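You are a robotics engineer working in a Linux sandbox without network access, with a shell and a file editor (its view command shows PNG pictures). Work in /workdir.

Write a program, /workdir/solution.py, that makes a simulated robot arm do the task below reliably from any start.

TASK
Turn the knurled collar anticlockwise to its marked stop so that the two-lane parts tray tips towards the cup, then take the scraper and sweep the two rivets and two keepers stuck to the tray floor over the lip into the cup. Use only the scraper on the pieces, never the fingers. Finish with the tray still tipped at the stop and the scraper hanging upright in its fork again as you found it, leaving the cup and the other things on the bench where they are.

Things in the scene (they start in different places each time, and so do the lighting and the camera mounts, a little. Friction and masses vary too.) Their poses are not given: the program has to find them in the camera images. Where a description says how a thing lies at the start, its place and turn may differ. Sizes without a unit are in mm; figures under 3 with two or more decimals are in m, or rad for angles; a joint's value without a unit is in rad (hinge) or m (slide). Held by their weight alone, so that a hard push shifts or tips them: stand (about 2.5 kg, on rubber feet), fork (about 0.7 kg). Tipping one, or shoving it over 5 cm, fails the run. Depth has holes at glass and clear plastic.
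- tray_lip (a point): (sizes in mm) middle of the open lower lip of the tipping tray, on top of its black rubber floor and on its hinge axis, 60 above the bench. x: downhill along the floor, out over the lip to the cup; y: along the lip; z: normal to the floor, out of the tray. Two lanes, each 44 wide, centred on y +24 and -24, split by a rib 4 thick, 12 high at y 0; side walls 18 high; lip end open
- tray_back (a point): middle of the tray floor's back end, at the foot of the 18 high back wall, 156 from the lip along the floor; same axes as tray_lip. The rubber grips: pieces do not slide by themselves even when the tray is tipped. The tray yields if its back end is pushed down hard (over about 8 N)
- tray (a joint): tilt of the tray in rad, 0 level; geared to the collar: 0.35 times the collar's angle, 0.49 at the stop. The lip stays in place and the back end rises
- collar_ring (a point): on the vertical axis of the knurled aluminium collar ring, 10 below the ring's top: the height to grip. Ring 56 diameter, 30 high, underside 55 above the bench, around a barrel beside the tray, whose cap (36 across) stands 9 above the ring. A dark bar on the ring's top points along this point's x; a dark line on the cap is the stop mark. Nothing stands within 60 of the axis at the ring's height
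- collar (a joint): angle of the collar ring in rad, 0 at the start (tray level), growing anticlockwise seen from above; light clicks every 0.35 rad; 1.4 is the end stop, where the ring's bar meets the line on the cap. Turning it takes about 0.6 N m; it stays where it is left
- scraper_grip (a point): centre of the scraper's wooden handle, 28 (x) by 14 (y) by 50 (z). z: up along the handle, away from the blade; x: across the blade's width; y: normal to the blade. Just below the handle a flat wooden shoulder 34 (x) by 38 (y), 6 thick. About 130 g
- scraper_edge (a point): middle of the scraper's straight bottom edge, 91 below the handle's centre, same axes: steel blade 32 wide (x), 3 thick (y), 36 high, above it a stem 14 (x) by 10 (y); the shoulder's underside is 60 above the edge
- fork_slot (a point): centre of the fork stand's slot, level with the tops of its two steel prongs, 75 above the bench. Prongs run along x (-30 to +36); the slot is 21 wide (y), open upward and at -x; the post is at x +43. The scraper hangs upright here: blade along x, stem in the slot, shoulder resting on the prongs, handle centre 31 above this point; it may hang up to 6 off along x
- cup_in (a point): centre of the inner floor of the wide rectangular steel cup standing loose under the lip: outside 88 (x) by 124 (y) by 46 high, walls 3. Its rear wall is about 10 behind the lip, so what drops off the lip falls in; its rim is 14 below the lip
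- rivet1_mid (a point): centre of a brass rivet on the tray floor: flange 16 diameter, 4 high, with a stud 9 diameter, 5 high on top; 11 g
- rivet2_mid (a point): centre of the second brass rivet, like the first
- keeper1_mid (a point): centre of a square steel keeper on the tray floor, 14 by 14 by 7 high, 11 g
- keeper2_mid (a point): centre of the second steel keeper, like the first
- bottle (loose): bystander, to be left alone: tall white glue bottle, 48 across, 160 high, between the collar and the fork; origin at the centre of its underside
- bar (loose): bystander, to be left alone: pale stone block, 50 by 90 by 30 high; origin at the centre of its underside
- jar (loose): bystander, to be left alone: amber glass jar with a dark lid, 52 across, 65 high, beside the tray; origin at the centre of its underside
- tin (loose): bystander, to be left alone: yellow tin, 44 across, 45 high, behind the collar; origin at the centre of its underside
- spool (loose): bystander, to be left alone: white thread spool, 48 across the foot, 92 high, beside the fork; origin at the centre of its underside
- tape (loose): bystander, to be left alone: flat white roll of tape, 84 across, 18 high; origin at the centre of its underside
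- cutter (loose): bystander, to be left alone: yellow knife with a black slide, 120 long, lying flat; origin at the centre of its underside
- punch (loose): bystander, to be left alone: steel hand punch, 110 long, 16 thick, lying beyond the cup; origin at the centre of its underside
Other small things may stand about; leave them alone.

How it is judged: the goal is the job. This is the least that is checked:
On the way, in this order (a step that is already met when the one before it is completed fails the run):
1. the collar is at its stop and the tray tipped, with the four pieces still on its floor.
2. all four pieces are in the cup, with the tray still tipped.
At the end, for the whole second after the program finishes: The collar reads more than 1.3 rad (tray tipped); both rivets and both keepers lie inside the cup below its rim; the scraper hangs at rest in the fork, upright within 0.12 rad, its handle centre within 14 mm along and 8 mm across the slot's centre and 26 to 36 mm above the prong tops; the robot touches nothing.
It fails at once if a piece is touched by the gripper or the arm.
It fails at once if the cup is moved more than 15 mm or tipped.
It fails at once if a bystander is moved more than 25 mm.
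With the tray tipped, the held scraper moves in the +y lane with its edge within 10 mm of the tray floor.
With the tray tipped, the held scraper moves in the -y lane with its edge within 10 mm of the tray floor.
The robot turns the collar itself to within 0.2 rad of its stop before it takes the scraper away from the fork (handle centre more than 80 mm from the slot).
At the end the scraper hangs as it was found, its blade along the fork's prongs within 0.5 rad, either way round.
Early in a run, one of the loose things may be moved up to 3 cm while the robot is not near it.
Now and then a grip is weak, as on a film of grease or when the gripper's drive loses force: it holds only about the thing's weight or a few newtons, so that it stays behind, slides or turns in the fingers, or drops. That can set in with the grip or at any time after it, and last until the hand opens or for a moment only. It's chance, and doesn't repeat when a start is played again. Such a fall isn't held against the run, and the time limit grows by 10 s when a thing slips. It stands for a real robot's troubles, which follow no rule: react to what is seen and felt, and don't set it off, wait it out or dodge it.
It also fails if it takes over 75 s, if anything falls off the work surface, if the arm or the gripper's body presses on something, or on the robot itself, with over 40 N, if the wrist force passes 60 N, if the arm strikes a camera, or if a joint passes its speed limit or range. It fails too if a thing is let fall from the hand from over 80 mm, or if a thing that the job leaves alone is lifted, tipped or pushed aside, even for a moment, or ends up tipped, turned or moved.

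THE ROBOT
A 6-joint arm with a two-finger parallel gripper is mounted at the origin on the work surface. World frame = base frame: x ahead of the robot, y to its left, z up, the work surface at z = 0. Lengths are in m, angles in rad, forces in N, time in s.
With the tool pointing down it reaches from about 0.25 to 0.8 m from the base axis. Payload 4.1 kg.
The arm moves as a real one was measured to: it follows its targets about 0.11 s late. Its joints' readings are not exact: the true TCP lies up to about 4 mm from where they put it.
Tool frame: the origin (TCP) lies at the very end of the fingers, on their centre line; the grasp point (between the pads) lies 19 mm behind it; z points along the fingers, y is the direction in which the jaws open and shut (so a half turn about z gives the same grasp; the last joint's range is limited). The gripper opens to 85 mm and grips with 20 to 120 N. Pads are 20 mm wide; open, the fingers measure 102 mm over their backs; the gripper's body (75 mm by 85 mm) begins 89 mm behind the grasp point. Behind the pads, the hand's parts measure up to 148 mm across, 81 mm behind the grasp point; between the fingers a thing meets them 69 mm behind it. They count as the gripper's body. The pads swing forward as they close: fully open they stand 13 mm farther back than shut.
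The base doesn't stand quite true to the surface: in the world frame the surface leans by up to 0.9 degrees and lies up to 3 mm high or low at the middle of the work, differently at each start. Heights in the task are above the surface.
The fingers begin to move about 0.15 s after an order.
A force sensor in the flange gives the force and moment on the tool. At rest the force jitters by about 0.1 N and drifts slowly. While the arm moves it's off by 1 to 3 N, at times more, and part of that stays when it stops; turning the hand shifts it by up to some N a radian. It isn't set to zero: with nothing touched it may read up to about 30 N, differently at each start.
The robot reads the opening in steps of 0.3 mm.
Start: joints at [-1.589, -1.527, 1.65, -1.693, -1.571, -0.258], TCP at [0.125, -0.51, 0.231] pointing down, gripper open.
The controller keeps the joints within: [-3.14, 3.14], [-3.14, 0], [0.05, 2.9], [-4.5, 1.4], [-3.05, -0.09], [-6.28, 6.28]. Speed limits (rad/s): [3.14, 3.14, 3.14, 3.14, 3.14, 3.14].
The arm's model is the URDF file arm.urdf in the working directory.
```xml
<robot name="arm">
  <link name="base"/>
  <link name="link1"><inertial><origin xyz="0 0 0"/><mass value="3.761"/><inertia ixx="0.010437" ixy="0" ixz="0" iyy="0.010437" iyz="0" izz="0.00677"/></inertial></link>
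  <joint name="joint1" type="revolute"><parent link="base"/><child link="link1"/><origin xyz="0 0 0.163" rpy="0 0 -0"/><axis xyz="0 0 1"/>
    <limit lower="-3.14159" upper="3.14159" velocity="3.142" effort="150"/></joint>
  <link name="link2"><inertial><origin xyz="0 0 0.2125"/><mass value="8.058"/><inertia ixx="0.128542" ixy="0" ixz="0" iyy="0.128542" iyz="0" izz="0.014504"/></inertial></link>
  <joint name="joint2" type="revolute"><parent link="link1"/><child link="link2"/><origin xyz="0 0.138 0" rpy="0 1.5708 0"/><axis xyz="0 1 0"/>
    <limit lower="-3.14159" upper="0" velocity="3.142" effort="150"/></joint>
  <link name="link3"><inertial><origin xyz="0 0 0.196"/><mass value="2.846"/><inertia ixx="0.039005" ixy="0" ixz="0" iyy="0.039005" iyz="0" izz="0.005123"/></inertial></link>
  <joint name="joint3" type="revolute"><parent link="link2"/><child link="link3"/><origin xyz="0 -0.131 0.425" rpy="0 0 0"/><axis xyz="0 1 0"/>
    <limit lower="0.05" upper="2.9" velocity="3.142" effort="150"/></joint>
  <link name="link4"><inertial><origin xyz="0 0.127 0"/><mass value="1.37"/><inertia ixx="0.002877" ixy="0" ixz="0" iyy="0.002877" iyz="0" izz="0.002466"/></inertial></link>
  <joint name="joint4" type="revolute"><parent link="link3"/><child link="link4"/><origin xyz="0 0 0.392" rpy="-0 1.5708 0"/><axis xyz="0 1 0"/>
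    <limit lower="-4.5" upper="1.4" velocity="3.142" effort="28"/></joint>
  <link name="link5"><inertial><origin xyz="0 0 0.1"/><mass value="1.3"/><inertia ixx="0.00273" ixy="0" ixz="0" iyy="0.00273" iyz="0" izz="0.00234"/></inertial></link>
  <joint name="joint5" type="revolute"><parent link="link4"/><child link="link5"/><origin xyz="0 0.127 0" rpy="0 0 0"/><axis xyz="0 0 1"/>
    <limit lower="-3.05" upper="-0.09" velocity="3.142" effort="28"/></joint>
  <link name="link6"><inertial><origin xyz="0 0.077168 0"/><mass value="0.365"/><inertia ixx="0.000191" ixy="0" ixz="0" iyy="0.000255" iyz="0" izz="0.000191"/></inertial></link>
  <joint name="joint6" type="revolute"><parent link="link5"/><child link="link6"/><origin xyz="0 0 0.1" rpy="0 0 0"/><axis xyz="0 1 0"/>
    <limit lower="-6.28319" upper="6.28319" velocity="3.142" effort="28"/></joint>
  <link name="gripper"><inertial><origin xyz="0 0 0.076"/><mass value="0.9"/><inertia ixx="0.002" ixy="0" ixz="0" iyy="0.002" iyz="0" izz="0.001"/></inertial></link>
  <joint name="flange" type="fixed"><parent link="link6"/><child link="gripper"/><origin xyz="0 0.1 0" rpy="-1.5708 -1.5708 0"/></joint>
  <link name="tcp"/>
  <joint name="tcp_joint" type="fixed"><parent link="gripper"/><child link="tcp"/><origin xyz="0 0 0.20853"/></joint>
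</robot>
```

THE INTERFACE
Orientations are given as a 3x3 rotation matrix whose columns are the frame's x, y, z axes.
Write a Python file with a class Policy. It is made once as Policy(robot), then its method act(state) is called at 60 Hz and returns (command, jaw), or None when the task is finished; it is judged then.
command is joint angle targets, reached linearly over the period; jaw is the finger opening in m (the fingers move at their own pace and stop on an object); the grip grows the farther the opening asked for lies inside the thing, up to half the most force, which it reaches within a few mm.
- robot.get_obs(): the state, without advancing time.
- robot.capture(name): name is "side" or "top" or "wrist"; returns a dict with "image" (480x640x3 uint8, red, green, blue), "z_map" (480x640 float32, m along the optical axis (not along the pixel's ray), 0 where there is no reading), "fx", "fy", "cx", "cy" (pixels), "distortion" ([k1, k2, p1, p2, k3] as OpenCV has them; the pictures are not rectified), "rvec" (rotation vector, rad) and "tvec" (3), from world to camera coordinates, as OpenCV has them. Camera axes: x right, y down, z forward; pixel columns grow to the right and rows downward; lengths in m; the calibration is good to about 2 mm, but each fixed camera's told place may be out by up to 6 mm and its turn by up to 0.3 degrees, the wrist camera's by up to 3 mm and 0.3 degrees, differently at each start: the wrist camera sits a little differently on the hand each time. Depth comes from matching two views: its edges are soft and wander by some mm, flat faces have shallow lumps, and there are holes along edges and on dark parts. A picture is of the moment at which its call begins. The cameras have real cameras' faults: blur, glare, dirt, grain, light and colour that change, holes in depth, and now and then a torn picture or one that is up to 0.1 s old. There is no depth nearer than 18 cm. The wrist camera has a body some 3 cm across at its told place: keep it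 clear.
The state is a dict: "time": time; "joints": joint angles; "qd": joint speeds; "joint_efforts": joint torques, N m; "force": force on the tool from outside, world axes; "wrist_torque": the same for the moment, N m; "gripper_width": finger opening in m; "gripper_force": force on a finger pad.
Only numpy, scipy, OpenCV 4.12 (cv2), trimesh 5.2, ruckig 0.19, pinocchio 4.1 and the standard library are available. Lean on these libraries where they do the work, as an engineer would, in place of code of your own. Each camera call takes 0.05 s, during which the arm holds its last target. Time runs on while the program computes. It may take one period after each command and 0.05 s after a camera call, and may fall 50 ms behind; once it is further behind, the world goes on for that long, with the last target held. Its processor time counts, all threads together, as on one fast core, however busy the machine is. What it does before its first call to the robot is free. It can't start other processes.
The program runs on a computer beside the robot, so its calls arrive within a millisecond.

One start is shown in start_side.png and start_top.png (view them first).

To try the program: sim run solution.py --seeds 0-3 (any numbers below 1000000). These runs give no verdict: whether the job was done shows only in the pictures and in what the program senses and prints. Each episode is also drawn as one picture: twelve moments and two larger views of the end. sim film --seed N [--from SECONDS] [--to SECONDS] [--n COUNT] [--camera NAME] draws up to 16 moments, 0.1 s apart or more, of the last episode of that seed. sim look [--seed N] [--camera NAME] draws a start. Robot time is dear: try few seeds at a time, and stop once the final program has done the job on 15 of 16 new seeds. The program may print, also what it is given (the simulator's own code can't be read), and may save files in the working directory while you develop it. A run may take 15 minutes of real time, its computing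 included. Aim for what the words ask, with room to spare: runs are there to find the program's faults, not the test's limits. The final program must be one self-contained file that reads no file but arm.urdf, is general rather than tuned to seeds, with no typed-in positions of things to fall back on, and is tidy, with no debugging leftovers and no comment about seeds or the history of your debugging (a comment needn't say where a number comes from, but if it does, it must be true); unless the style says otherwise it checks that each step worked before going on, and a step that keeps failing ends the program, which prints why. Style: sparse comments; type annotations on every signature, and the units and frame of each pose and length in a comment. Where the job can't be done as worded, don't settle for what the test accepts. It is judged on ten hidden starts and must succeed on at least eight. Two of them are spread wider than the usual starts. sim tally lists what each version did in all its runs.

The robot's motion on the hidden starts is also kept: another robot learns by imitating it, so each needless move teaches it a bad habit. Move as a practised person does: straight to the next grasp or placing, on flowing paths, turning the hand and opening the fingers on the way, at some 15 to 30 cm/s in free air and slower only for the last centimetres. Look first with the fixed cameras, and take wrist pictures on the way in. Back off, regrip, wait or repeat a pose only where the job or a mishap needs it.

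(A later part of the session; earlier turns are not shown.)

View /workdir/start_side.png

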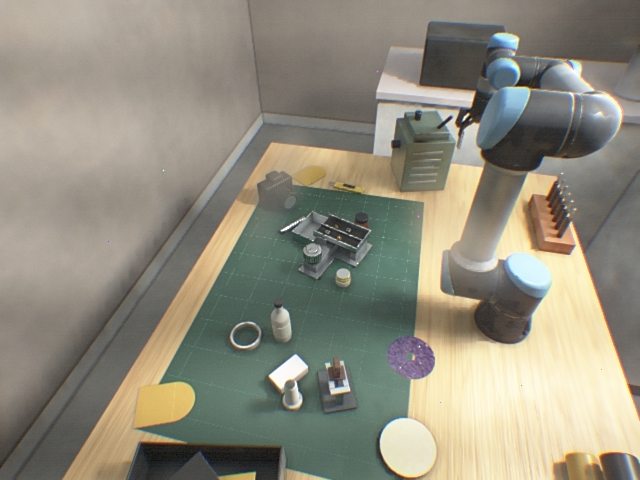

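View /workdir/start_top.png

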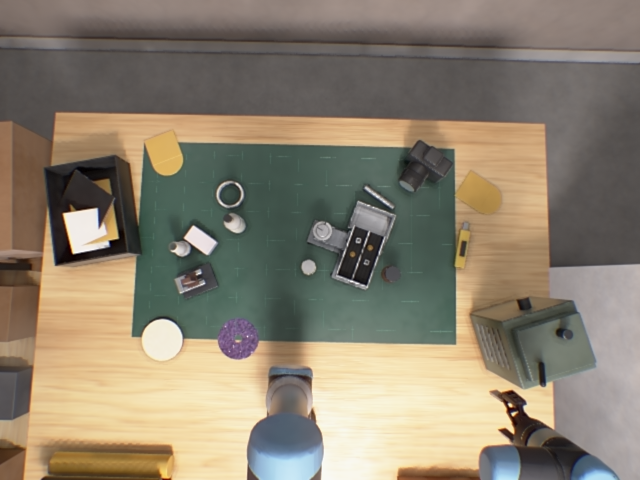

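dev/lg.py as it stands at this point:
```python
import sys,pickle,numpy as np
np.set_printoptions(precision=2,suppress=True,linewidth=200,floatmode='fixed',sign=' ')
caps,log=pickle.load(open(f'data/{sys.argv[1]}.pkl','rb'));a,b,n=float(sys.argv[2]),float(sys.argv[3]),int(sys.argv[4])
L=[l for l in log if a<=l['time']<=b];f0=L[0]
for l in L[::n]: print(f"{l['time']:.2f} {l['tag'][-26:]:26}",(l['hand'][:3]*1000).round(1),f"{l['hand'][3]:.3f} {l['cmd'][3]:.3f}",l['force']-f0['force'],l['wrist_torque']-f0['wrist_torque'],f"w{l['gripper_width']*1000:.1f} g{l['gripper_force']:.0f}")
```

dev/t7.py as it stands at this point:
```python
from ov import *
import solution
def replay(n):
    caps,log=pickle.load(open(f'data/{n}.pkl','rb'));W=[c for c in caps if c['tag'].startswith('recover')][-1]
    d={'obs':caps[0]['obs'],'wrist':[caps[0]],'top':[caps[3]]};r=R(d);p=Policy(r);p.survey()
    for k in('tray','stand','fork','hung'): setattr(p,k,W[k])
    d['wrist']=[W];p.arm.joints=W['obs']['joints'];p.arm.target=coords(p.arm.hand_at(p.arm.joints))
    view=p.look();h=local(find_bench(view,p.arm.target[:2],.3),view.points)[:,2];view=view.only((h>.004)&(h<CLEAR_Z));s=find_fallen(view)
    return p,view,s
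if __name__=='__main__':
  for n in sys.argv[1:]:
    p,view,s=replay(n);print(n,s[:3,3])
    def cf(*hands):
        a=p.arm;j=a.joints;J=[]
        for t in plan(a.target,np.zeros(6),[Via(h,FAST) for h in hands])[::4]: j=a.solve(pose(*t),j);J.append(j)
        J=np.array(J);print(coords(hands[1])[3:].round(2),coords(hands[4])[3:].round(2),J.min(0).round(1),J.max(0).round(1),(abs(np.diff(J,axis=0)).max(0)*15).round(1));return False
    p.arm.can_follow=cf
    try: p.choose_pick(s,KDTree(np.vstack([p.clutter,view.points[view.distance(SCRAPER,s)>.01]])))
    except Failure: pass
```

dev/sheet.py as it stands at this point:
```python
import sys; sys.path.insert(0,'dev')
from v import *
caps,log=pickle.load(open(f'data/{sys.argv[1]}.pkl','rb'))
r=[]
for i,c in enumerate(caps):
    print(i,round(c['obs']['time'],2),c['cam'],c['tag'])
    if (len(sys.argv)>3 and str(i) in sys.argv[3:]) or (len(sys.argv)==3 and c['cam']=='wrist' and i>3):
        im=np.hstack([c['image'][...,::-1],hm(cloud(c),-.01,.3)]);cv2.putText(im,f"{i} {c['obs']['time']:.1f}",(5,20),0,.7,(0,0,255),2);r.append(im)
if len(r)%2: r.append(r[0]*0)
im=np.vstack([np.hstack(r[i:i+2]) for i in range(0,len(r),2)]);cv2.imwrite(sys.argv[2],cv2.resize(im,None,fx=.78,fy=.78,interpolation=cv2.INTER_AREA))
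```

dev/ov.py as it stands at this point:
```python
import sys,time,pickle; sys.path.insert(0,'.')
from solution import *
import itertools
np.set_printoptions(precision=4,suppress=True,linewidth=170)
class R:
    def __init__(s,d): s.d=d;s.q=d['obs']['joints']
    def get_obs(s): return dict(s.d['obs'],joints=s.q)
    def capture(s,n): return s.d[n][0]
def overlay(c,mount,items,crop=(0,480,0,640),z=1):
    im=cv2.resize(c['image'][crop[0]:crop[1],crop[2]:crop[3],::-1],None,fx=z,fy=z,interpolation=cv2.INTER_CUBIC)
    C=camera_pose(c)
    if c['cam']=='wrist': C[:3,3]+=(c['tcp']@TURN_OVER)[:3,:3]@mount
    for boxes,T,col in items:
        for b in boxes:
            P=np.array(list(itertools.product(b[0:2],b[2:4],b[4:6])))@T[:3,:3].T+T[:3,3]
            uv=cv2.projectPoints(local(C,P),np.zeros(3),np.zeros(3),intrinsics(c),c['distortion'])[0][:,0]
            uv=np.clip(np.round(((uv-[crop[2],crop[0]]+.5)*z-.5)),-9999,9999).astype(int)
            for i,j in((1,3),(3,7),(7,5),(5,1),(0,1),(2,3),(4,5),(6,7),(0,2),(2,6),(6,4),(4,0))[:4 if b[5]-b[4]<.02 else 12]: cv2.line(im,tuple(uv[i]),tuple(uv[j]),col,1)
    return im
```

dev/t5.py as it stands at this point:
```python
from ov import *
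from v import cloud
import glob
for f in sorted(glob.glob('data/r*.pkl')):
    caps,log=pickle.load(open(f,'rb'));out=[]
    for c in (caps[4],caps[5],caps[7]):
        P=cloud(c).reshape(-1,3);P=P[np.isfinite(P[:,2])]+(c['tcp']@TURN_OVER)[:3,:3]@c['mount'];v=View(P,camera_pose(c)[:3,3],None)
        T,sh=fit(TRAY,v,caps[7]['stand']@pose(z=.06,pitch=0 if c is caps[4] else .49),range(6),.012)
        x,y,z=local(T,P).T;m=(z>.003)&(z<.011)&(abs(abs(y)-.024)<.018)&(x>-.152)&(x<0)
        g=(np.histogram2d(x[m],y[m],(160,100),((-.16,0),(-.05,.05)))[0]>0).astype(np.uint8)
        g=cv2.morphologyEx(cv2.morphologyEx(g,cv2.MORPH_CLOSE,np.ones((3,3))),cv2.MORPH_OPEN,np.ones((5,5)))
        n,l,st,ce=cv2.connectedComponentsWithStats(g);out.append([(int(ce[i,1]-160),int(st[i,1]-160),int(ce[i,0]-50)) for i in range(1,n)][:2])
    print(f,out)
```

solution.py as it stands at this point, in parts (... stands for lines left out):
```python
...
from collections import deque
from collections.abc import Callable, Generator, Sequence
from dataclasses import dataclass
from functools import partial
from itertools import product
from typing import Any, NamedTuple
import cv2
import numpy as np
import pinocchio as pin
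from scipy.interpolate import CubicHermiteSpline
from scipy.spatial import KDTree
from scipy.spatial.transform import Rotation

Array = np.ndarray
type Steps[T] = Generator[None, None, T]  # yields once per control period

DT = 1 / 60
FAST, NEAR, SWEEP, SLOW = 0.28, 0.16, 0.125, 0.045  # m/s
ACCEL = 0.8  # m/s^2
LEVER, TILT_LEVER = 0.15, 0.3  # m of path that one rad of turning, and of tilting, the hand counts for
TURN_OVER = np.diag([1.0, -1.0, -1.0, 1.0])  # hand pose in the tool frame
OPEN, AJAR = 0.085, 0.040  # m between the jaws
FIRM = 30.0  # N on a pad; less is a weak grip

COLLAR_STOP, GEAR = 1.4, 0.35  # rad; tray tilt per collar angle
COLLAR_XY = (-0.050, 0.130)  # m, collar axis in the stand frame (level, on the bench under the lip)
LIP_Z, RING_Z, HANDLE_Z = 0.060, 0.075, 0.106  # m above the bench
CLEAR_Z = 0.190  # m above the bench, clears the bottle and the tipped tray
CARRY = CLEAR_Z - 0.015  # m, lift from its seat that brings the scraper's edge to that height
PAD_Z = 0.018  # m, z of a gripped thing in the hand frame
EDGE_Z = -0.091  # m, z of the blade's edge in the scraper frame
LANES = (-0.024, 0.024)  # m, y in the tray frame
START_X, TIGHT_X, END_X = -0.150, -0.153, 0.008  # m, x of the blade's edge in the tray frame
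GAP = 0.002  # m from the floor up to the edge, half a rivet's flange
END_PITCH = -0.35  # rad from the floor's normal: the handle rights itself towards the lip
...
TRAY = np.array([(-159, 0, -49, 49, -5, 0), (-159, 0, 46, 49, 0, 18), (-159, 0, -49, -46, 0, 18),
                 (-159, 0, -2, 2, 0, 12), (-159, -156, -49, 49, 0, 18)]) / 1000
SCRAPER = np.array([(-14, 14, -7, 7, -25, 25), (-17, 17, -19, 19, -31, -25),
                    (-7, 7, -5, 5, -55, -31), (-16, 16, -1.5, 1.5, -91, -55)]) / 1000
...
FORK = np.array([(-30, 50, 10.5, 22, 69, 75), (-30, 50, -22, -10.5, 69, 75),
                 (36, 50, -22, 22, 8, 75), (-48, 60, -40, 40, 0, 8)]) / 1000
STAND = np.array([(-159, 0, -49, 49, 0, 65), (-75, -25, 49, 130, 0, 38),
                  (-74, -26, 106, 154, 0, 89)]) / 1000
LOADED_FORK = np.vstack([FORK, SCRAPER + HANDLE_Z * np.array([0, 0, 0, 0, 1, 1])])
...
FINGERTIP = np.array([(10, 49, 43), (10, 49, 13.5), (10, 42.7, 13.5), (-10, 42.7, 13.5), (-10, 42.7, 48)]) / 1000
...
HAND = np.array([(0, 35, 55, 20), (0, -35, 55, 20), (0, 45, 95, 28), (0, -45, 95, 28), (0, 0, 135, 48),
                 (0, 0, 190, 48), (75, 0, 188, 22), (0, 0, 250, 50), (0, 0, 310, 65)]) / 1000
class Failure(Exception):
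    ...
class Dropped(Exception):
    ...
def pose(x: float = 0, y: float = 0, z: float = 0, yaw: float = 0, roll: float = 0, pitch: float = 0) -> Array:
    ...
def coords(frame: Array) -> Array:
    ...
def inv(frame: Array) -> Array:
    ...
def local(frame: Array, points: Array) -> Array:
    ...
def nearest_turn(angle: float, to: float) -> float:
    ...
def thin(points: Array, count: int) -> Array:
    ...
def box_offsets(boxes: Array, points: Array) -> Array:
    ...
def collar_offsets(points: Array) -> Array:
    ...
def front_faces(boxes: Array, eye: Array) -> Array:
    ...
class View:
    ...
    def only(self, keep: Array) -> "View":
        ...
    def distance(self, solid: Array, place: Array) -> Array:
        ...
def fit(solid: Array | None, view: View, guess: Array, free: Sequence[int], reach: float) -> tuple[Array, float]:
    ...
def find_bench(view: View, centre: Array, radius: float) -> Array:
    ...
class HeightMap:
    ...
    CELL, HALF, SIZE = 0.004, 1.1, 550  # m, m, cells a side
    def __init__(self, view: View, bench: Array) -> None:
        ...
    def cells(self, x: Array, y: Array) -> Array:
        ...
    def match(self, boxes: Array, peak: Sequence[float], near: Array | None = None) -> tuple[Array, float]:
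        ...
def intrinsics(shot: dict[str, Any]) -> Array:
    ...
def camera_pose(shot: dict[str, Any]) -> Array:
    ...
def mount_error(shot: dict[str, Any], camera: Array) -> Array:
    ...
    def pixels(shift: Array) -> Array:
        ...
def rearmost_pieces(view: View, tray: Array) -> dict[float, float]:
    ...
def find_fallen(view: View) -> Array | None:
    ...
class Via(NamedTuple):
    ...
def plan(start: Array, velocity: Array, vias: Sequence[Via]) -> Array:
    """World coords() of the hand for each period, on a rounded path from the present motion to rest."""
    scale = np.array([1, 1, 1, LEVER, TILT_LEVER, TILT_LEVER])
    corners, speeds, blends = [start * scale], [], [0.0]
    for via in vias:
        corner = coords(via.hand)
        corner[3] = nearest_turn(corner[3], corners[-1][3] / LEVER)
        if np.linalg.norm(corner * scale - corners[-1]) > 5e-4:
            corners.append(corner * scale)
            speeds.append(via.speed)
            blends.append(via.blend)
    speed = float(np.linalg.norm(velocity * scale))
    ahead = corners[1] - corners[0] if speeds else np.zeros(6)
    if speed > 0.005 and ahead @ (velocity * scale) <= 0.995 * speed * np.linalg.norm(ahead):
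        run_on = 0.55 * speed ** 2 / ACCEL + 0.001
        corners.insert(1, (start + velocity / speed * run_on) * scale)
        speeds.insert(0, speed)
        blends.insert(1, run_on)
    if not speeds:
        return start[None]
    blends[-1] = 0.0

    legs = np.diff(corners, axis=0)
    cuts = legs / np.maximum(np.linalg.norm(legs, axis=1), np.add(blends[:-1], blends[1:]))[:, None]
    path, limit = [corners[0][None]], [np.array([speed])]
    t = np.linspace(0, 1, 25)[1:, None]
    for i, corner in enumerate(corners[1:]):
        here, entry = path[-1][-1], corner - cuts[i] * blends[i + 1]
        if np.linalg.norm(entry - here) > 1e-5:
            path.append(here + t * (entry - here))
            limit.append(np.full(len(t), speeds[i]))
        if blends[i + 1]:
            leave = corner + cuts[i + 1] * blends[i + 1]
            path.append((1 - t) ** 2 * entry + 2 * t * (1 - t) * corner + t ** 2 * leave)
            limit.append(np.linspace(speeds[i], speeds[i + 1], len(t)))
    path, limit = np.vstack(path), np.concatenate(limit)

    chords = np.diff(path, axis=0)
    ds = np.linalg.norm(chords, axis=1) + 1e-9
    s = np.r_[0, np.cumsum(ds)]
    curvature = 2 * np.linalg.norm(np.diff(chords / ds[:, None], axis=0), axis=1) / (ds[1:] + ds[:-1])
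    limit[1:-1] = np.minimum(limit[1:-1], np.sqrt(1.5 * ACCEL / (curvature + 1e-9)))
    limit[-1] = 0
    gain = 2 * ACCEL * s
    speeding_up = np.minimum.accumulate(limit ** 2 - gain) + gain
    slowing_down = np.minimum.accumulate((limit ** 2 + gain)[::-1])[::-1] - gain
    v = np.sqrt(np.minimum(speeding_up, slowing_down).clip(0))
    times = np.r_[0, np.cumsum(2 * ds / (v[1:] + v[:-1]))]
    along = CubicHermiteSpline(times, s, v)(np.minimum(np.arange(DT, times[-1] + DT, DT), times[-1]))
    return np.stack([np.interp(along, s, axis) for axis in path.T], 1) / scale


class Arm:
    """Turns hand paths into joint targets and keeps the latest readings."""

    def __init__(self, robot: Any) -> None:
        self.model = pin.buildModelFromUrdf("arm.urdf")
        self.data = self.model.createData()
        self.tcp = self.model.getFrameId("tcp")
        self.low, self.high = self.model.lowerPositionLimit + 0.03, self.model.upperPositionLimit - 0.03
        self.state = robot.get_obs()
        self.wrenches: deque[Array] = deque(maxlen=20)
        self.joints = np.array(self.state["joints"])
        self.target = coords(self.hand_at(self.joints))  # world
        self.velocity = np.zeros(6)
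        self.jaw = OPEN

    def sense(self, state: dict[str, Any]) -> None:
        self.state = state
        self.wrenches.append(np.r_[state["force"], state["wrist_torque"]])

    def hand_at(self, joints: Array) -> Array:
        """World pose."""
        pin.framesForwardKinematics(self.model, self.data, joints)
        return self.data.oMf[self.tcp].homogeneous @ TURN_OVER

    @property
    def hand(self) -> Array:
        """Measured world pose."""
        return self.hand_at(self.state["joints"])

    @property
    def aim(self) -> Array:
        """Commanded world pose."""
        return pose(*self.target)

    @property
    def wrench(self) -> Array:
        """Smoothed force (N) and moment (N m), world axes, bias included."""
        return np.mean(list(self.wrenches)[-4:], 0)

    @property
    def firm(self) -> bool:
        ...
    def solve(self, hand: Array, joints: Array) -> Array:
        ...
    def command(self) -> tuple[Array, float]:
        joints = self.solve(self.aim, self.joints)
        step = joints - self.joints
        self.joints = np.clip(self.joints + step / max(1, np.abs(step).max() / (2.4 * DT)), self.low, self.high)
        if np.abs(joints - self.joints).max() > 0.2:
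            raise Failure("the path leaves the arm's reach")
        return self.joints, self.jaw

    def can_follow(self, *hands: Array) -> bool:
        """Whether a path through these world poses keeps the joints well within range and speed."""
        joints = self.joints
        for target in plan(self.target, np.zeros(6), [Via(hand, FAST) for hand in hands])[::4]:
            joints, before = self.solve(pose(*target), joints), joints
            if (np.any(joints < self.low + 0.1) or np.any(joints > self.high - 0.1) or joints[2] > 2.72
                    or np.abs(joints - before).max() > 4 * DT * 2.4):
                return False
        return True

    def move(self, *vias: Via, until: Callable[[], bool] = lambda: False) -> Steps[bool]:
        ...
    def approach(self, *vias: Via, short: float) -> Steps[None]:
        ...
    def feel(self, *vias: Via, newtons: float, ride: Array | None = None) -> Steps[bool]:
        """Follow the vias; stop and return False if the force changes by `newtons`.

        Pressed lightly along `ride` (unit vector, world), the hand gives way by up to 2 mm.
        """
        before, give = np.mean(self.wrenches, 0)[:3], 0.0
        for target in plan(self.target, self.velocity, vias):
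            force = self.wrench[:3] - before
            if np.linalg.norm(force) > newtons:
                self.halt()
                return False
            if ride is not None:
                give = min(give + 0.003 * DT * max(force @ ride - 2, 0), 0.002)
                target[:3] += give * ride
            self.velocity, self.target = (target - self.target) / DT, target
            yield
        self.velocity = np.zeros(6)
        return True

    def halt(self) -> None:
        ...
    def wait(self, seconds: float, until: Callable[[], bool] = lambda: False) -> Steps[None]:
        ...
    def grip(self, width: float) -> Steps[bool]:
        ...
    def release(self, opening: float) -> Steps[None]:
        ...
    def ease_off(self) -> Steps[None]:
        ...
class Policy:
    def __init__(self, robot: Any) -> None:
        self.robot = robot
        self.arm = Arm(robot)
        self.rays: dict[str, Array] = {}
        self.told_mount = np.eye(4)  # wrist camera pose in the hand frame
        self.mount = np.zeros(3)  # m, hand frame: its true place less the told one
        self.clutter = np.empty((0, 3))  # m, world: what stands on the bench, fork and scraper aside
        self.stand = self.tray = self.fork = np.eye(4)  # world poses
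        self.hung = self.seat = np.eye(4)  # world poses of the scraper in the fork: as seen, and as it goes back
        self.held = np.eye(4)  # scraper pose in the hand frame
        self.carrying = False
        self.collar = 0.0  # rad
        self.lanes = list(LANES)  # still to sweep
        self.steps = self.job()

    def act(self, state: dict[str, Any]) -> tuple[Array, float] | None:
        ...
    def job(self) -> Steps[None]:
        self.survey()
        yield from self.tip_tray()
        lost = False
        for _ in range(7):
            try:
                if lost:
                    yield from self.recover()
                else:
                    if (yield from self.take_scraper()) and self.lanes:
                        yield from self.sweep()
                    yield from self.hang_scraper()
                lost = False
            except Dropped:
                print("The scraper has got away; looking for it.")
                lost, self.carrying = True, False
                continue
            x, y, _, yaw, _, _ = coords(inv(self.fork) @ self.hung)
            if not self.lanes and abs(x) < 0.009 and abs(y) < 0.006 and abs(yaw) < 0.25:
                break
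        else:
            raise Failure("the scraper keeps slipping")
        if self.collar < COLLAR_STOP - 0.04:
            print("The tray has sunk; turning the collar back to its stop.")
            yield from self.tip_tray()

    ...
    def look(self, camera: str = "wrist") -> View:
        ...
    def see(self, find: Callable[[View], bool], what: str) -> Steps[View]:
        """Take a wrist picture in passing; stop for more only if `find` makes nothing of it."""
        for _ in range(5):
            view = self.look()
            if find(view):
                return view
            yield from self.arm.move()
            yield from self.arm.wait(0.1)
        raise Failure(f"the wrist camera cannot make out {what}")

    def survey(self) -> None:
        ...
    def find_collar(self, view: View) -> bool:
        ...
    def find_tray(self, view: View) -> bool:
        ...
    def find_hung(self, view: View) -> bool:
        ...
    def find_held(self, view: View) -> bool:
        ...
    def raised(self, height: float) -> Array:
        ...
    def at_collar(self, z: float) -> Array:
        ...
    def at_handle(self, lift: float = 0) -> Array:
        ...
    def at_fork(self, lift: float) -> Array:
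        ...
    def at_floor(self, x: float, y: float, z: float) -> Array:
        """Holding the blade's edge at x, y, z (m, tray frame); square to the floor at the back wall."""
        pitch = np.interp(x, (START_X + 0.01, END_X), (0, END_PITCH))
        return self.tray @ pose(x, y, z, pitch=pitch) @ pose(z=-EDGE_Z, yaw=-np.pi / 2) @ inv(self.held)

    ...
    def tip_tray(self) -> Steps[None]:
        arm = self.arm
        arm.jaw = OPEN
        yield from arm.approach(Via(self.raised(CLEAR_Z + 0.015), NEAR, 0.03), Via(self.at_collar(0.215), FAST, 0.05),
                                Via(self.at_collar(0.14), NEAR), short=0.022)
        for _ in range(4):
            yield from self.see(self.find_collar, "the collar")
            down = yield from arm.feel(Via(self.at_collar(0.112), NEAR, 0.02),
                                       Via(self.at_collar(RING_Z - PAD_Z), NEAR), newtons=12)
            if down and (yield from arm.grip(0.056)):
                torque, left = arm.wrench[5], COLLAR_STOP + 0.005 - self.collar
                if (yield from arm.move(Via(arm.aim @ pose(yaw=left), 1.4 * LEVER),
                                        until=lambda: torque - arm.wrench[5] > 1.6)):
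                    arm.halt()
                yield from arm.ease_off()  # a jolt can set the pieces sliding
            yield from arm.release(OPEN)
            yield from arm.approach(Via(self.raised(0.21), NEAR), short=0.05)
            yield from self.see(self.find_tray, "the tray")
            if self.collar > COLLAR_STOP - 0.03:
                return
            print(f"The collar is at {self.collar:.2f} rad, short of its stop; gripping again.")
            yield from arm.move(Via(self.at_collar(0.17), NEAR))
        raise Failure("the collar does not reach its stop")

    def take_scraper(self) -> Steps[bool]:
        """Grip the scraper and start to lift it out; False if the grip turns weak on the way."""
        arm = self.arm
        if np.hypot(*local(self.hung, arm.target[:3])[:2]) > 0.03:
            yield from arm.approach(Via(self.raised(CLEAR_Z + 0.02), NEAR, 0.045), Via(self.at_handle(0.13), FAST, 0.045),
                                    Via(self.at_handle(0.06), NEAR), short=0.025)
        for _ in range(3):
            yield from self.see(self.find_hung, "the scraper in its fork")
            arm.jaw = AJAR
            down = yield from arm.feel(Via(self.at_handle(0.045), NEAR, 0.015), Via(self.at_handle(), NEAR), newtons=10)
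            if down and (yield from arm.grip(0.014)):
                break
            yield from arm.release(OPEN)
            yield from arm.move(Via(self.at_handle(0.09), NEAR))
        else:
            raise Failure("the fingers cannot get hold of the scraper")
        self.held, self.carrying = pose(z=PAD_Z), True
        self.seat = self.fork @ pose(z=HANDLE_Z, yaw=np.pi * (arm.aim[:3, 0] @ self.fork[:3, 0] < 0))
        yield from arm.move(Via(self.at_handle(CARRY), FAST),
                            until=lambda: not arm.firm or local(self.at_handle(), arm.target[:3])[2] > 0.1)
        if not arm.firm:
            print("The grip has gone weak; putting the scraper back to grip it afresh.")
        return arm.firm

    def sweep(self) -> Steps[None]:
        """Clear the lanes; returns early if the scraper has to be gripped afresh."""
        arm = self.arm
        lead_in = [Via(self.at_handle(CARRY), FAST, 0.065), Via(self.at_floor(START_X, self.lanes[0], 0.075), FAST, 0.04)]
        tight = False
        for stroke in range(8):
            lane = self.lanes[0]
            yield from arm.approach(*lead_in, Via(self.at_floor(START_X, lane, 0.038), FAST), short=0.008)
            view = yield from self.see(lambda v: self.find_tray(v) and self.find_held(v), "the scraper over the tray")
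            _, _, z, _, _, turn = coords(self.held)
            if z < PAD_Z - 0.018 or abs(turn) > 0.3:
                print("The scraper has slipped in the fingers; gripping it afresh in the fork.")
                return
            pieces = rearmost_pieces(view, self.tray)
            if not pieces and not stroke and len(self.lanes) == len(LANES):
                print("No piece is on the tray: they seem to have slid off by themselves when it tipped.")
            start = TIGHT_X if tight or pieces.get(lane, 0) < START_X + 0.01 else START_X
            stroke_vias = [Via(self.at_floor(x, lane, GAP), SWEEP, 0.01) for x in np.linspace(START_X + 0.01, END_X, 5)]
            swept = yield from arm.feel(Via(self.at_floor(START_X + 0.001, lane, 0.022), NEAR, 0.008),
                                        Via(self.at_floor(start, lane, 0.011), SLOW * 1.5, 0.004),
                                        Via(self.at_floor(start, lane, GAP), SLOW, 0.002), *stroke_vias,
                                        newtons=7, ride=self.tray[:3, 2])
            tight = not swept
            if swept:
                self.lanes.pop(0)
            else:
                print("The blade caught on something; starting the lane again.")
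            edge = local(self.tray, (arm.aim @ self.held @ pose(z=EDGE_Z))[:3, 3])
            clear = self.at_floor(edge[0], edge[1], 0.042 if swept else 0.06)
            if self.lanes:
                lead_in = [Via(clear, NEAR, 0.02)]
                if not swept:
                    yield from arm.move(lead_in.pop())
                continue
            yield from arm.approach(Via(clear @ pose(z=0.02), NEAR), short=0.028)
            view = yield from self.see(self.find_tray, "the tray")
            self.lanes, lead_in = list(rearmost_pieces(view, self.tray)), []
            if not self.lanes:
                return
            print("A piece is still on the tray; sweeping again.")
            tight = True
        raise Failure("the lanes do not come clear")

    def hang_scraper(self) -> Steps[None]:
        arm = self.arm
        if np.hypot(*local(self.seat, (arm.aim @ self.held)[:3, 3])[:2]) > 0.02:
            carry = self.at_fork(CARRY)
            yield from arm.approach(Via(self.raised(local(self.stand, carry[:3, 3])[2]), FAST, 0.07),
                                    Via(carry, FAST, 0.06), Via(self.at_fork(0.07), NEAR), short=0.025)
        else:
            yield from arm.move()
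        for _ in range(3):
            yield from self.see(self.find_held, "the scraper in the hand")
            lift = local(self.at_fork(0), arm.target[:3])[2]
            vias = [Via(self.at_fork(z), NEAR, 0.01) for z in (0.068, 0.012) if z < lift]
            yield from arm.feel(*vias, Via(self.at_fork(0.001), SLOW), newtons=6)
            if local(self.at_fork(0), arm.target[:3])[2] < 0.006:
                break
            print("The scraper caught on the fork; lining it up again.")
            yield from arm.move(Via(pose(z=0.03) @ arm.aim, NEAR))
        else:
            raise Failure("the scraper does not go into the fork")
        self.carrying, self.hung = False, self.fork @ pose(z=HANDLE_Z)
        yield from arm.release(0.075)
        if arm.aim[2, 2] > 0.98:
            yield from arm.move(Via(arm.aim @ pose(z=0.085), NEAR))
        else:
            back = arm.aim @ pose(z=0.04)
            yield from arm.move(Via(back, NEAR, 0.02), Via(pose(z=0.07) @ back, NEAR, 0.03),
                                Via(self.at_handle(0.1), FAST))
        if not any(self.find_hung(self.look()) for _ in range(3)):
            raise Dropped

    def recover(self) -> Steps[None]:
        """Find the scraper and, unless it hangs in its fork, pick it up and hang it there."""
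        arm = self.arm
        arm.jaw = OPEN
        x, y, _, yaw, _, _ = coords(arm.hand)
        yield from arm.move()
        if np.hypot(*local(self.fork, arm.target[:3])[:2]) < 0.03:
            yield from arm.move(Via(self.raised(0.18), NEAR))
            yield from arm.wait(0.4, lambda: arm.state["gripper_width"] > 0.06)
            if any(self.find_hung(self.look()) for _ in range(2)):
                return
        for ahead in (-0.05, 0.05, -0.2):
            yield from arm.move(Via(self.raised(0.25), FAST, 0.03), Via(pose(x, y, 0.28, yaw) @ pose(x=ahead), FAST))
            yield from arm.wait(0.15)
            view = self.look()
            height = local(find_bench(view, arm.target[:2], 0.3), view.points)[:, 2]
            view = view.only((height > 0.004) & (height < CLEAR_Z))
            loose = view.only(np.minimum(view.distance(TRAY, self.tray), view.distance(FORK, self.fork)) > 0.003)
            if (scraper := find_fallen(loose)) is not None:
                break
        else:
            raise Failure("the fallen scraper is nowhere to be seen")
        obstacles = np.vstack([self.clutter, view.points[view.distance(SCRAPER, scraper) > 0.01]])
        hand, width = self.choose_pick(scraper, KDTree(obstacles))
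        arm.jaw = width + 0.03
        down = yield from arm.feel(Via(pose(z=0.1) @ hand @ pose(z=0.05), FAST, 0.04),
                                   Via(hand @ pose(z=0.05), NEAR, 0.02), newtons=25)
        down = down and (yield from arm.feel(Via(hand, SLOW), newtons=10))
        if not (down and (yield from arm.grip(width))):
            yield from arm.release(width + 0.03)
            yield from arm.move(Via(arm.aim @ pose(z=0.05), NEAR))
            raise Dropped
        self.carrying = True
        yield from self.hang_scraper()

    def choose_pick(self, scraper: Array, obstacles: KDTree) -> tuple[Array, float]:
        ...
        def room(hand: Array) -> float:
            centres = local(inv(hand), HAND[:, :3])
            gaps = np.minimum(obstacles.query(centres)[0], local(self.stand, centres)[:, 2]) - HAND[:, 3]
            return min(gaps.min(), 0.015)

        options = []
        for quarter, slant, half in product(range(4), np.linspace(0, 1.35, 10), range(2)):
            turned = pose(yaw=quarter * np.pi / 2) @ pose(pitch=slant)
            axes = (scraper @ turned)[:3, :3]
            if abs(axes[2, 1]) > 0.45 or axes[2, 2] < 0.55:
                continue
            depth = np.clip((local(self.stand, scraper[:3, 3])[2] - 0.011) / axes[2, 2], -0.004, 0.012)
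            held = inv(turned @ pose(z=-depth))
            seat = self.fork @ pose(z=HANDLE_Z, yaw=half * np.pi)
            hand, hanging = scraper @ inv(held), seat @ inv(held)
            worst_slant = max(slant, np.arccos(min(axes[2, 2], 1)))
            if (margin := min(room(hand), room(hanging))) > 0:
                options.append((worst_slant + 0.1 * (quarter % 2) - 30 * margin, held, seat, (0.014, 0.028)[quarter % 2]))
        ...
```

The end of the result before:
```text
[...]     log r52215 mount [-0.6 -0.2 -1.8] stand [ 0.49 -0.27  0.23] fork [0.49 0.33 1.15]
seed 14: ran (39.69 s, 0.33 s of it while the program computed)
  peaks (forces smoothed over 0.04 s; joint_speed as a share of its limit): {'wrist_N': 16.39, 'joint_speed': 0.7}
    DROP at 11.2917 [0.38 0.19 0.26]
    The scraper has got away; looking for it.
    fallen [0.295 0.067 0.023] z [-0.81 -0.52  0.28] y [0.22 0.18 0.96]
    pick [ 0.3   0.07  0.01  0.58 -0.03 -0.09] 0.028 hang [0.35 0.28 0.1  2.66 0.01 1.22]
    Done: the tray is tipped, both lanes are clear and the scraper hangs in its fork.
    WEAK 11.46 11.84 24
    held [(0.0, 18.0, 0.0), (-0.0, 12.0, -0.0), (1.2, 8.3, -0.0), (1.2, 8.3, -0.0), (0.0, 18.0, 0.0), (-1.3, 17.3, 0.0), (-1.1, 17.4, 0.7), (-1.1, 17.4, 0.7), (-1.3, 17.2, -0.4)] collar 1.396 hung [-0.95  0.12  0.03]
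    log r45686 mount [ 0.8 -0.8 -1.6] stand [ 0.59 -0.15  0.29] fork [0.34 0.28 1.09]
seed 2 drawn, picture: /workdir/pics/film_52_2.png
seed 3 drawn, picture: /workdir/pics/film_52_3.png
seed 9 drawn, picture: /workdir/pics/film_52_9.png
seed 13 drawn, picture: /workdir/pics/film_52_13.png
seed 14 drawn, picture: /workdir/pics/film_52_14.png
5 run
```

```bash
cd /workdir; python dev/lg.py r13553 4.2 6.6 4 | cut -c1-30,57-200;python dev/lg.py r81241 4.2 6.6 5 | cut -c1-30,57-200; python dev/t7.py r13553 r91381; python dev/sheet.py r91381 pics/a.png 10 | tail -4
```

View /workdir/pics/a.png

```text
4.21 tip_tray/grip/wait       2.512 -2.512 [ 0.00  0.00  0.00] [ 0.00  0.00  0.00] w84.9 g0
4.28 tip_tray/grip/wait       2.512 -2.512 [ 0.12  0.01  0.34] [-0.00  0.00 -0.01] w81.5 g0
4.34 tip_tray/grip/wait       2.512 -2.512 [ 0.30 -0.15  0.23] [ 0.00 -0.01 -0.01] w71.6 g0
4.41 tip_tray/grip/wait       2.512 -2.512 [ 0.29 -0.07  0.45] [ 0.00 -0.00 -0.02] w61.7 g0
4.47 tip_tray/grip/wait       2.512 -2.512 [-8.54  0.59 23.94] [ 0.40  2.86  0.00] w52.5 g61
4.54 tip_tray/move            2.512 -2.509 [-4.25 -0.10 11.54] [-0.05  1.34  0.00] w52.5 g61
4.61 tip_tray/move            2.511 -2.486 [-4.14  0.08 11.42] [-0.03  1.34 -0.19] w52.5 g61
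4.67 tip_tray/move            2.500 -2.438 [-4.24  0.06 11.20] [-0.03  1.29 -0.52] w52.5 g61
4.74 tip_tray/move            2.469 -2.367 [-4.45 -0.53 10.44] [-0.14  1.25 -0.66] w52.5 g61
4.81 tip_tray/move            2.416 -2.277 [-3.66 -1.03 10.73] [-0.19  1.08 -0.68] w52.5 g61
4.88 tip_tray/move            2.342 -2.183 [-3.29 -1.13 10.09] [-0.29  0.83 -0.66] w52.5 g61
4.94 tip_tray/move            2.255 -2.090 [-2.29 -2.00  8.74] [-0.36  0.53 -0.66] w52.5 g61
5.01 tip_tray/move            2.164 -1.997 [-1.19 -2.95  8.37] [-0.52  0.23 -0.83] w52.5 g62
5.08 tip_tray/move            2.072 -1.904 [ 0.01 -3.43  7.93] [-0.59 -0.03 -1.00] w52.5 g61
5.14 tip_tray/move            1.979 -1.810 [ 1.40 -3.13  7.01] [-0.65 -0.36 -1.00] w52.5 g61
5.21 tip_tray/move            1.885 -1.717 [ 1.99 -2.92  6.09] [-0.72 -0.71 -1.03] w52.5 g61
5.28 tip_tray/move            1.792 -1.624 [ 2.86 -3.28  5.68] [-0.87 -0.96 -1.33] w52.5 g62
5.34 tip_tray/move            1.699 -1.530 [ 4.00 -4.61  5.00] [-0.82 -1.34 -1.39] w52.5 g62
5.41 tip_tray/move            1.606 -1.437 [ 4.38 -4.83  3.22] [-0.82 -1.69 -1.43] w52.5 g62
5.47 tip_tray/move            1.512 -1.344 [ 5.32 -3.73  2.56] [-0.81 -2.00 -1.47] w52.5 g62
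5.54 tip_tray/ease_off        1.419 -1.419 [ 6.26 -5.42  3.42] [-0.91 -2.16 -1.85] w52.5 g63
5.61 tip_tray/ease_off        1.350 -1.419 [ 6.04 -4.12  1.29] [-0.57 -2.15 -1.66] w52.5 g62
5.67 tip_tray/ease_off        1.381 -1.420 [ 2.77 -4.07 -1.07] [-0.40 -1.14 -1.00] w52.5 g63
5.74 tip_tray/ease_off        1.406 -1.421 [ 2.02 -3.59 -1.03] [-0.32 -0.77 -0.98] w52.5 g63
5.81 tip_tray/ease_off        1.416 -1.422 [ 2.02 -3.06 -2.11] [-0.34 -0.85 -0.97] w52.5 g58
5.88 tip_tray/ease_off        1.420 -1.423 [ 2.86 -3.34 -3.81] [-0.39 -1.07 -0.96] w53.2 g47
5.94 tip_tray/ease_off        1.422 -1.425 [ 3.39 -3.39 -5.86] [-0.43 -1.34 -0.97] w53.9 g36
6.01 tip_tray/ease_off        1.424 -1.427 [ 4.36 -3.63 -8.08] [-0.51 -1.60 -0.98] w54.2 g25
6.08 tip_tray/ease_off        1.426 -1.430 [ 3.63 -3.26 -8.60] [-0.37 -1.36 -0.99] w54.9 g15
6.14 tip_tray/release/wait    1.428 -1.432 [ 2.68 -2.37 -7.78] [-0.16 -1.05 -1.08] w55.6 g6
6.21 tip_tray/release/wait    1.430 -1.432 [-0.34 -1.29 -1.10] [ 0.19 -0.03 -1.14] w56.3 g1
6.28 tip_tray/release/wait    1.432 -1.432 [-2.02 -1.57  0.66] [ 0.13  0.37 -1.14] w56.9 g0
6.34 tip_tray/release/wait    1.432 -1.432 [-1.91 -1.54  0.62] [ 0.13  0.36 -1.15] w63.1 g0
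6.41 tip_tray/approach/move   1.432 -1.432 [-1.89 -1.55  0.43] [ 0.13  0.36 -1.14] w73.0 g0
6.47 tip_tray/approach/move   1.432 -1.432 [-1.82 -1.88 -0.77] [ 0.12  0.36 -1.14] w82.9 g0
6.54 tip_tray/approach/move   1.432 -1.432 [-0.82 -2.03 -0.96] [ 0.12  0.35 -1.15] w84.9 g0
4.21 tip_tray/grip/wait       ] -2.612 -2.612 [ 0.00  0.00  0.00] [ 0.00  0.00  0.00] w84.9 g0
4.29 tip_tray/grip/wait       ] -2.612 -2.612 [-0.01 -0.05  0.95] [ 0.01  0.00  0.01] w84.9 g0
4.38 tip_tray/grip/wait       ] -2.612 -2.612 [ 0.47 -0.05  0.71] [-0.00 -0.00  0.00] w79.1 g0
4.46 tip_tray/grip/wait       ] -2.612 -2.612 [ 0.38 -0.49  0.77] [ 0.01 -0.01  0.01] w66.5 g0
4.54 tip_tray/grip/wait       ] -2.612 -2.612 [-6.73  3.36 24.10] [ 1.26  2.21  0.02] w54.2 g26
4.62 tip_tray/move            ] -2.612 -2.609 [-7.19  1.56 14.98] [ 0.80  2.35  0.01] w52.5 g60
4.71 tip_tray/move            ] -2.609 -2.576 [-7.21  1.74 14.48] [ 0.85  2.33 -0.40] w52.5 g60
4.79 tip_tray/move            ] -2.587 -2.506 [-7.55  1.83 14.39] [ 0.76  2.30 -0.58] w52.5 g60
4.88 tip_tray/move            ] -2.531 -2.400 [-6.87  2.19 14.62] [ 0.71  2.25 -0.67] w52.5 g60
4.96 tip_tray/move            ] -2.441 -2.283 [-5.80  1.08 13.60] [ 0.60  2.08 -0.68] w52.5 g60
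5.04 tip_tray/move            ] -2.332 -2.167 [-5.74 -0.66 13.04] [ 0.49  1.86 -0.73] w52.5 g60
5.12 tip_tray/move            ] -2.218 -2.050 [-5.66 -0.33 12.06] [ 0.27  1.76 -1.08] w52.5 g61
5.21 tip_tray/move            ] -2.102 -1.933 [-4.59 -0.13 11.65] [ 0.16  1.42 -1.06] w52.5 g61
5.29 tip_tray/move            ] -1.985 -1.817 [-2.61 -1.52 10.73] [ 0.05  1.13 -1.07] w52.5 g61
5.38 tip_tray/move            ] -1.868 -1.700 [-1.47 -1.37 10.18] [-0.15  0.95 -1.42] w52.5 g61
5.46 tip_tray/move            ] -1.752 -1.583 [-0.65 -2.21  8.75] [-0.18  0.54 -1.36] w52.5 g61
5.54 tip_tray/move            ] -1.635 -1.467 [ 0.40 -2.01  7.84] [-0.26  0.16 -1.34] w52.5 g61
5.62 tip_tray/move            ] -1.518 -1.353 [ 0.69 -1.92  7.64] [-0.41 -0.01 -1.64] w52.5 g62
5.71 tip_tray/release         ] -1.411 -1.472 [ 2.60 -1.99  6.66] [-0.27 -0.29 -1.47] w52.5 g62
5.79 tip_tray/release         ] -1.435 -1.472 [ 0.23 -2.40  2.07] [-0.34  0.13 -0.78] w52.5 g62
5.88 tip_tray/release         ] -1.462 -1.472 [ 0.15 -1.90  1.65] [-0.36  0.30 -0.78] w52.5 g62
5.96 tip_tray/release/wait    ] -1.469 -1.472 [ 2.32 -2.27 -4.02] [-0.47 -0.36 -0.80] w53.2 g45
6.04 tip_tray/release/wait    ] -1.471 -1.472 [ 2.40 -1.49 -8.21] [-0.31 -0.41 -0.86] w55.6 g7
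6.12 tip_tray/release/wait    ] -1.472 -1.472 [-1.59 -1.62  0.69] [-0.26  0.66 -1.01] w59.0 g0
6.21 tip_tray/approach/move   ] -1.472 -1.472 [-1.47 -1.64  0.30] [-0.25  0.65 -1.01] w70.9 g0
6.29 tip_tray/approach/move   ] -1.472 -1.472 [-1.77 -2.29 -0.58] [-0.26  0.65 -1.02] w83.5 g0
6.38 tip_tray/approach/move   ] -1.472 -1.472 [-1.15 -1.80 -1.46] [-0.26  0.64 -1.01] w84.9 g0
6.46 tip_tray/approach/move   ] -1.472 -1.472 [-1.93 -2.28  1.06] [-0.24  0.63 -1.00] w84.9 g0
6.54 tip_tray/approach/move   ] -1.472 -1.472 [-1.33 -1.33  0.18] [-0.25  0.64 -1.01] w84.9 g0
r13553 [0.3027 0.0441 0.029 ]
[ 0.65 -0.01 -0.22] [2.74 0.01 1.04] [-0.6 -2.3  1.7 -3.1 -2.6 -4. ] [ 0.9 -1.3  2.7 -1.5 -1.4  1.8] [1.1 1.  0.7 1.9 1.7 2.4]
[ 0.65 -0.01 -0.07] [2.74 0.01 1.19] [-0.4 -2.2  1.7 -3.3 -2.7 -4. ] [ 1.  -1.2  2.6 -1.4 -1.4  1.8] [1.1 1.1 0.8 2.6 1.8 2. ]
[ 0.65 -0.01 -0.22] [-0.4  -0.01  1.06] [-0.6 -2.3  1.3 -2.3 -1.6 -1.2] [ 0.4 -1.1  2.7 -0.7 -1.   2.3] [1.3 0.9 0.9 1.2 0.8 2.4]
[ 0.65 -0.01  0.08] [2.74 0.01 1.34] [-0.2 -2.1  1.7 -3.6 -2.9 -4. ] [ 1.  -1.   2.6 -1.3 -1.4  1.8] [1.1 1.4 1.  4.1 1.9 2.8]
r91381 [0.506  0.2025 0.0133]
9 17.78 wrist sweep/see/look
10 20.35 wrist recover/look
11 20.5 side 
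12 20.55 top
```

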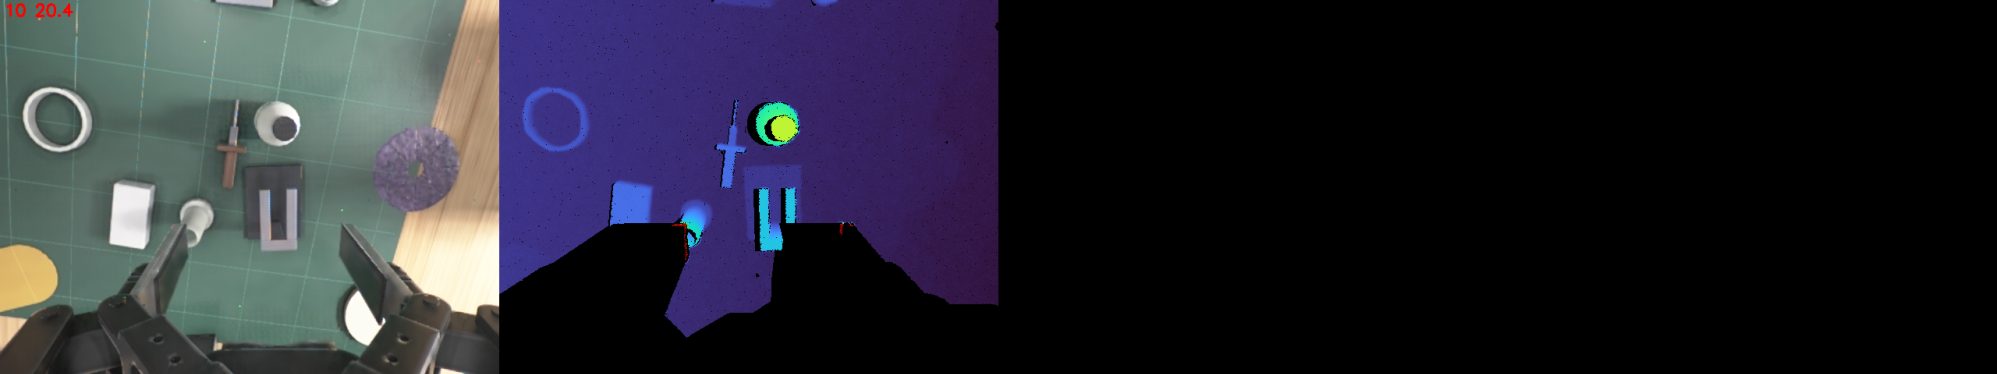

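```bash
cd /workdir; python - <<'E'
s=open('solution.py').read()
def R(a,b):
    global s
    assert s.count(a)==1,(a,s.count(a));s=s.replace(a,b)
R('''                torque, left = arm.wrench[5], COLLAR_STOP + 0.005 - self.collar
                if (yield from arm.move(Via(arm.aim @ pose(yaw=left), 1.4 * LEVER),
                                        until=lambda: torque - arm.wrench[5] > 1.6)):
                    arm.halt()
''','''                yield from arm.move(Via(arm.aim @ pose(yaw=COLLAR_STOP + 0.005 - self.collar), TURN * LEVER))
''')
R("ACCEL = 0.8  # m/s^2\n","TURN, JOINT_SPEED = 1.4, 2.7  # rad/s: turning the collar; most for any joint\nACCEL = 0.8  # m/s^2\n")
R("(2.4 * DT)","(JOINT_SPEED * DT)");R("4 * DT * 2.4","4 * DT * JOINT_SPEED")
R('''    @property
    def wrench(self) -> Array:
        """Smoothed force (N) and moment (N m), world axes, bias included."""
        return np.mean(list(self.wrenches)[-4:], 0)

''','')
R("self.wrenches: deque[Array] = deque(maxlen=20)","self.forces: deque[Array] = deque(maxlen=20)  # N, world axes, bias included")
R('self.wrenches.append(np.r_[state["force"], state["wrist_torque"]])','self.forces.append(np.array(state["force"]))')
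R("np.mean(self.wrenches, 0)[:3], 0.0","np.mean(self.forces, 0), 0.0")
R("self.wrench[:3] - before","np.mean(list(self.forces)[-4:], 0) - before")
R('''        """Holding the blade's edge at x, y, z (m, tray frame); square to the floor at the back wall."""
        pitch = np.interp(x, (START_X + 0.01, END_X), (0, END_PITCH))
''','''        """Holding the blade's edge at x, y, z (m, tray frame); a pitched blade keeps farther off the back wall."""
        ends = (START_X + 0.01, END_X)
        pitch = np.interp(x, ends, (self.start_pitch, min(self.start_pitch, END_PITCH)))
        x += np.interp(x, ends, (-0.016 * np.tan(self.start_pitch), 0))
''')
R("        self.lanes = list(LANES)  # still to sweep\n","        self.lanes = list(LANES)  # still to sweep\n        self.start_pitch = 0.0  # rad, the blade from the floor's normal at the back wall\n")
R('''        yield from arm.move(Via(self.at_handle(CARRY), FAST),
''','''        self.choose_pitch()
        yield from arm.move(Via(self.at_handle(CARRY), FAST),
''')
R('''    def sweep(self)''','''    def choose_pitch(self) -> None:
        """Enter square to the floor, which fits behind any piece, or as nearly so as the arm's reach allows."""
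        for self.start_pitch in np.linspace(0, -GEAR * COLLAR_STOP, 6):
            if self.arm.can_follow(*(self.at_floor(START_X, lane, 0.075) for lane in LANES)):
                return

    def sweep(self)''')
R('''            yield from self.arm.move()
            yield from self.arm.wait(0.1)
''','''            yield from self.arm.move(Via(self.arm.aim @ pose(z=0.01), NEAR))
            yield from self.arm.wait(0.1)
''')
R("stop for more only if `find` makes nothing of it.","only if `find` makes nothing of it, stop for more from higher up.")
R('''        raise Failure("the lanes do not come clear")''','''        yield from self.hang_scraper()
        raise Failure("the lanes do not come clear")''')
R('''        arm = self.arm
        if np.hypot(*local(self.seat, (arm.aim @ self.held)[:3, 3])[:2]) > 0.02:
''','''        arm = self.arm

        def off_seat() -> Array:
            """The handle's centre from its seat, m in the seat's frame."""
            return local(self.seat, (arm.aim @ self.held)[:3, 3])

        if np.hypot(*off_seat()[:2]) > 0.02:
''')
R('''            lift = local(self.at_fork(0), arm.target[:3])[2]
''','')
R("if z < lift]","if z < off_seat()[2]]")
R("if local(self.at_fork(0), arm.target[:3])[2] < 0.006:","if off_seat()[2] < 0.006:")
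R("abs(y) < 0.006 and","abs(y) < 0.007 and")
R('''            stroke_vias = [Via(self.at_floor(x, lane, GAP), SWEEP, 0.01) for x in np.linspace(START_X + 0.01, END_X, 5)]''','''            push = [Via(self.at_floor(x, lane, GAP), SWEEP, 0.01) for x in np.linspace(START_X + 0.01, END_X, 5)]''')
R("*stroke_vias","*push")
R('''        lead_in = [Via(self.at_handle(CARRY), FAST, 0.065), Via(''','''        lead_in = [Via(self.at_handle(CARRY), FAST, 0.065),
                   Via(''')
R('''NEAR, 0.045), Via(self.at_handle(0.13), FAST, 0.045),
                                    Via(self.at_handle(0.06), NEAR), short=0.025)''','''NEAR, 0.045),
                                    Via(self.at_handle(0.13), FAST, 0.045),
                                    Via(self.at_handle(0.06), NEAR), short=0.025)''')
R('''                options.append((worst_slant + 0.1 * (quarter % 2) - 30 * margin, held, seat, (0.014, 0.028)[quarter % 2]))''','''                cost = worst_slant + 0.1 * (quarter % 2) - 30 * margin
                options.append((cost, held, seat, (0.014, 0.028)[quarter % 2]))''')
open('solution.py','w').write(s)
E
awk 'length>120{print FILENAME": "FNR}' solution.py
cat > dev/t8.py <<'E'
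from ov import *
import glob
# reach with far trays, and decoy margins in the top view
caps,log=pickle.load(open('data/r07347.pkl','rb'));print('min q3',min(l['joints'][2] for l in log))
d={'obs':caps[0]['obs'],'wrist':[caps[0]],'top':[caps[3]]};p=Policy(R(d));p.survey();c=caps[7];p.held=c['held'];p.hung=c['hung']
g=[l for l in log if l['car']][0];p.arm.joints=g['joints'];p.arm.target=g['cmd']
for x,y,yaw in((.64,-.22,-.34),(.68,-.25,-.3),(.70,-.3,-.4),(.7,-.3,.5),(.72,-.33,-.5),(.74,0,0),(.42,0,0),(.42,-.3,.6),(.42,.1,-.6)):
    p.stand=pose(x,y,yaw=yaw);p.tray=p.stand@pose(z=.06,pitch=.49);t=time.process_time();p.choose_pitch();t=time.process_time()-t
    H=[p.at_handle(CARRY),p.at_floor(START_X,-.024,.075)]
    for l in LANES: H+=[p.at_floor(START_X,l,.038),p.at_floor(START_X,l,.002),p.at_floor(END_X,l,.002),p.at_floor(END_X,l,.042)]
    print(x,y,round(np.hypot(x,y),3),p.start_pitch,round(t,3),p.arm.can_follow(*H,p.at_floor(END_X,.024,.062),pose(z=.07)@p.at_floor(END_X,.024,.062),p.at_handle(CARRY)))
seen=set()
for f in sorted(glob.glob('data/r*.pkl')):
    caps,log=pickle.load(open(f,'rb'));k=caps[3]['tvec'].round(4).tobytes()
    if k in seen: continue
    seen.add(k);d={'obs':caps[0]['obs'],'wrist':[caps[0]],'top':[caps[3]]};p=Policy(R(d));p.survey();v=p.look('top');b=find_bench(v,np.array([.5,0]),.35)
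    o=[]
    for B,pk,T in((STAND,(*COLLAR_XY,.091),p.stand),(LOADED_FORK,(0,0,.128),p.fork)):
        h=HeightMap(v,b);m=h.match(B,pk)[1];ctr=(T@pose(*pk))[:2,3];h=HeightMap(v.only(np.hypot(*(v.points[:,:2]-ctr).T)>.04),b)
        h2=HeightMap(v,b);T2=T@pose(*pk)@pose(yaw=np.pi)@inv(pose(*pk))
        o+=[m,h.match(B,pk)[1],h2.match(B,pk,T2)[1]]
    print(f,np.round(o,2))
E
OMP_NUM_THREADS=1 OPENBLAS_NUM_THREADS=1 python dev/t8.py
```

```text
min q3 0.752472
0.64 -0.22 0.677 0.0 0.005 True
0.68 -0.25 0.724 -0.09799999999999999 0.007 True
0.7 -0.3 0.762 -0.19599999999999998 0.011 False
0.7 -0.3 0.762 -0.09799999999999999 0.007 True
0.72 -0.33 0.792 -0.294 0.014 False
0.74 0 0.74 -0.09799999999999999 0.006 False
0.42 0 0.42 0.0 0.003 True
0.42 -0.3 0.516 0.0 0.004 True
0.42 0.1 0.432 0.0 0.003 True
data/r04393.pkl [0.26 0.49 0.6  0.29 0.43 0.37]
data/r06058.pkl [0.27 0.52 0.59 0.32 0.44 0.37]
data/r07347.pkl [0.24 0.5  0.57 0.29 0.44 0.39]
data/r08645.pkl [0.25 0.47 0.59 0.31 0.43 0.37]
data/r09138.pkl [0.25 0.46 0.58 0.28 0.41 0.37]
data/r11405.pkl [0.26 0.5  0.58 0.28 0.41 0.36]
data/r15038.pkl [0.26 0.52 0.57 0.28 0.44 0.36]
data/r15555.pkl [0.26 0.48 0.59 0.28 0.44 0.36]
data/r18674.pkl [0.28 0.52 0.58 0.3  0.43 0.36]
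data/r19230.pkl [0.25 0.5  0.57 0.29 0.42 0.35]
data/r25762.pkl [0.25 0.47 0.58 0.28 0.42 0.35]
data/r28056.pkl [0.24 0.51 0.58 0.27 0.42 0.35]
data/r29125.pkl [0.26 0.49 0.59 0.3  0.44 0.36]
data/r32920.pkl [0.25 0.48 0.57 0.29 0.44 0.35]
data/r33644.pkl [0.27 0.47 0.58 0.29 0.43 0.37]
data/r48667.pkl [0.27 0.45 0.59 0.3  0.41 0.37]
data/r49410.pkl [0.26 0.47 0.6  0.28 0.42 0.37]
data/r61447.pkl [0.25 0.47 0.58 0.3  0.42 0.36]
data/r81241.pkl [0.27 0.49 0.58 0.29 0.41 0.37]
```

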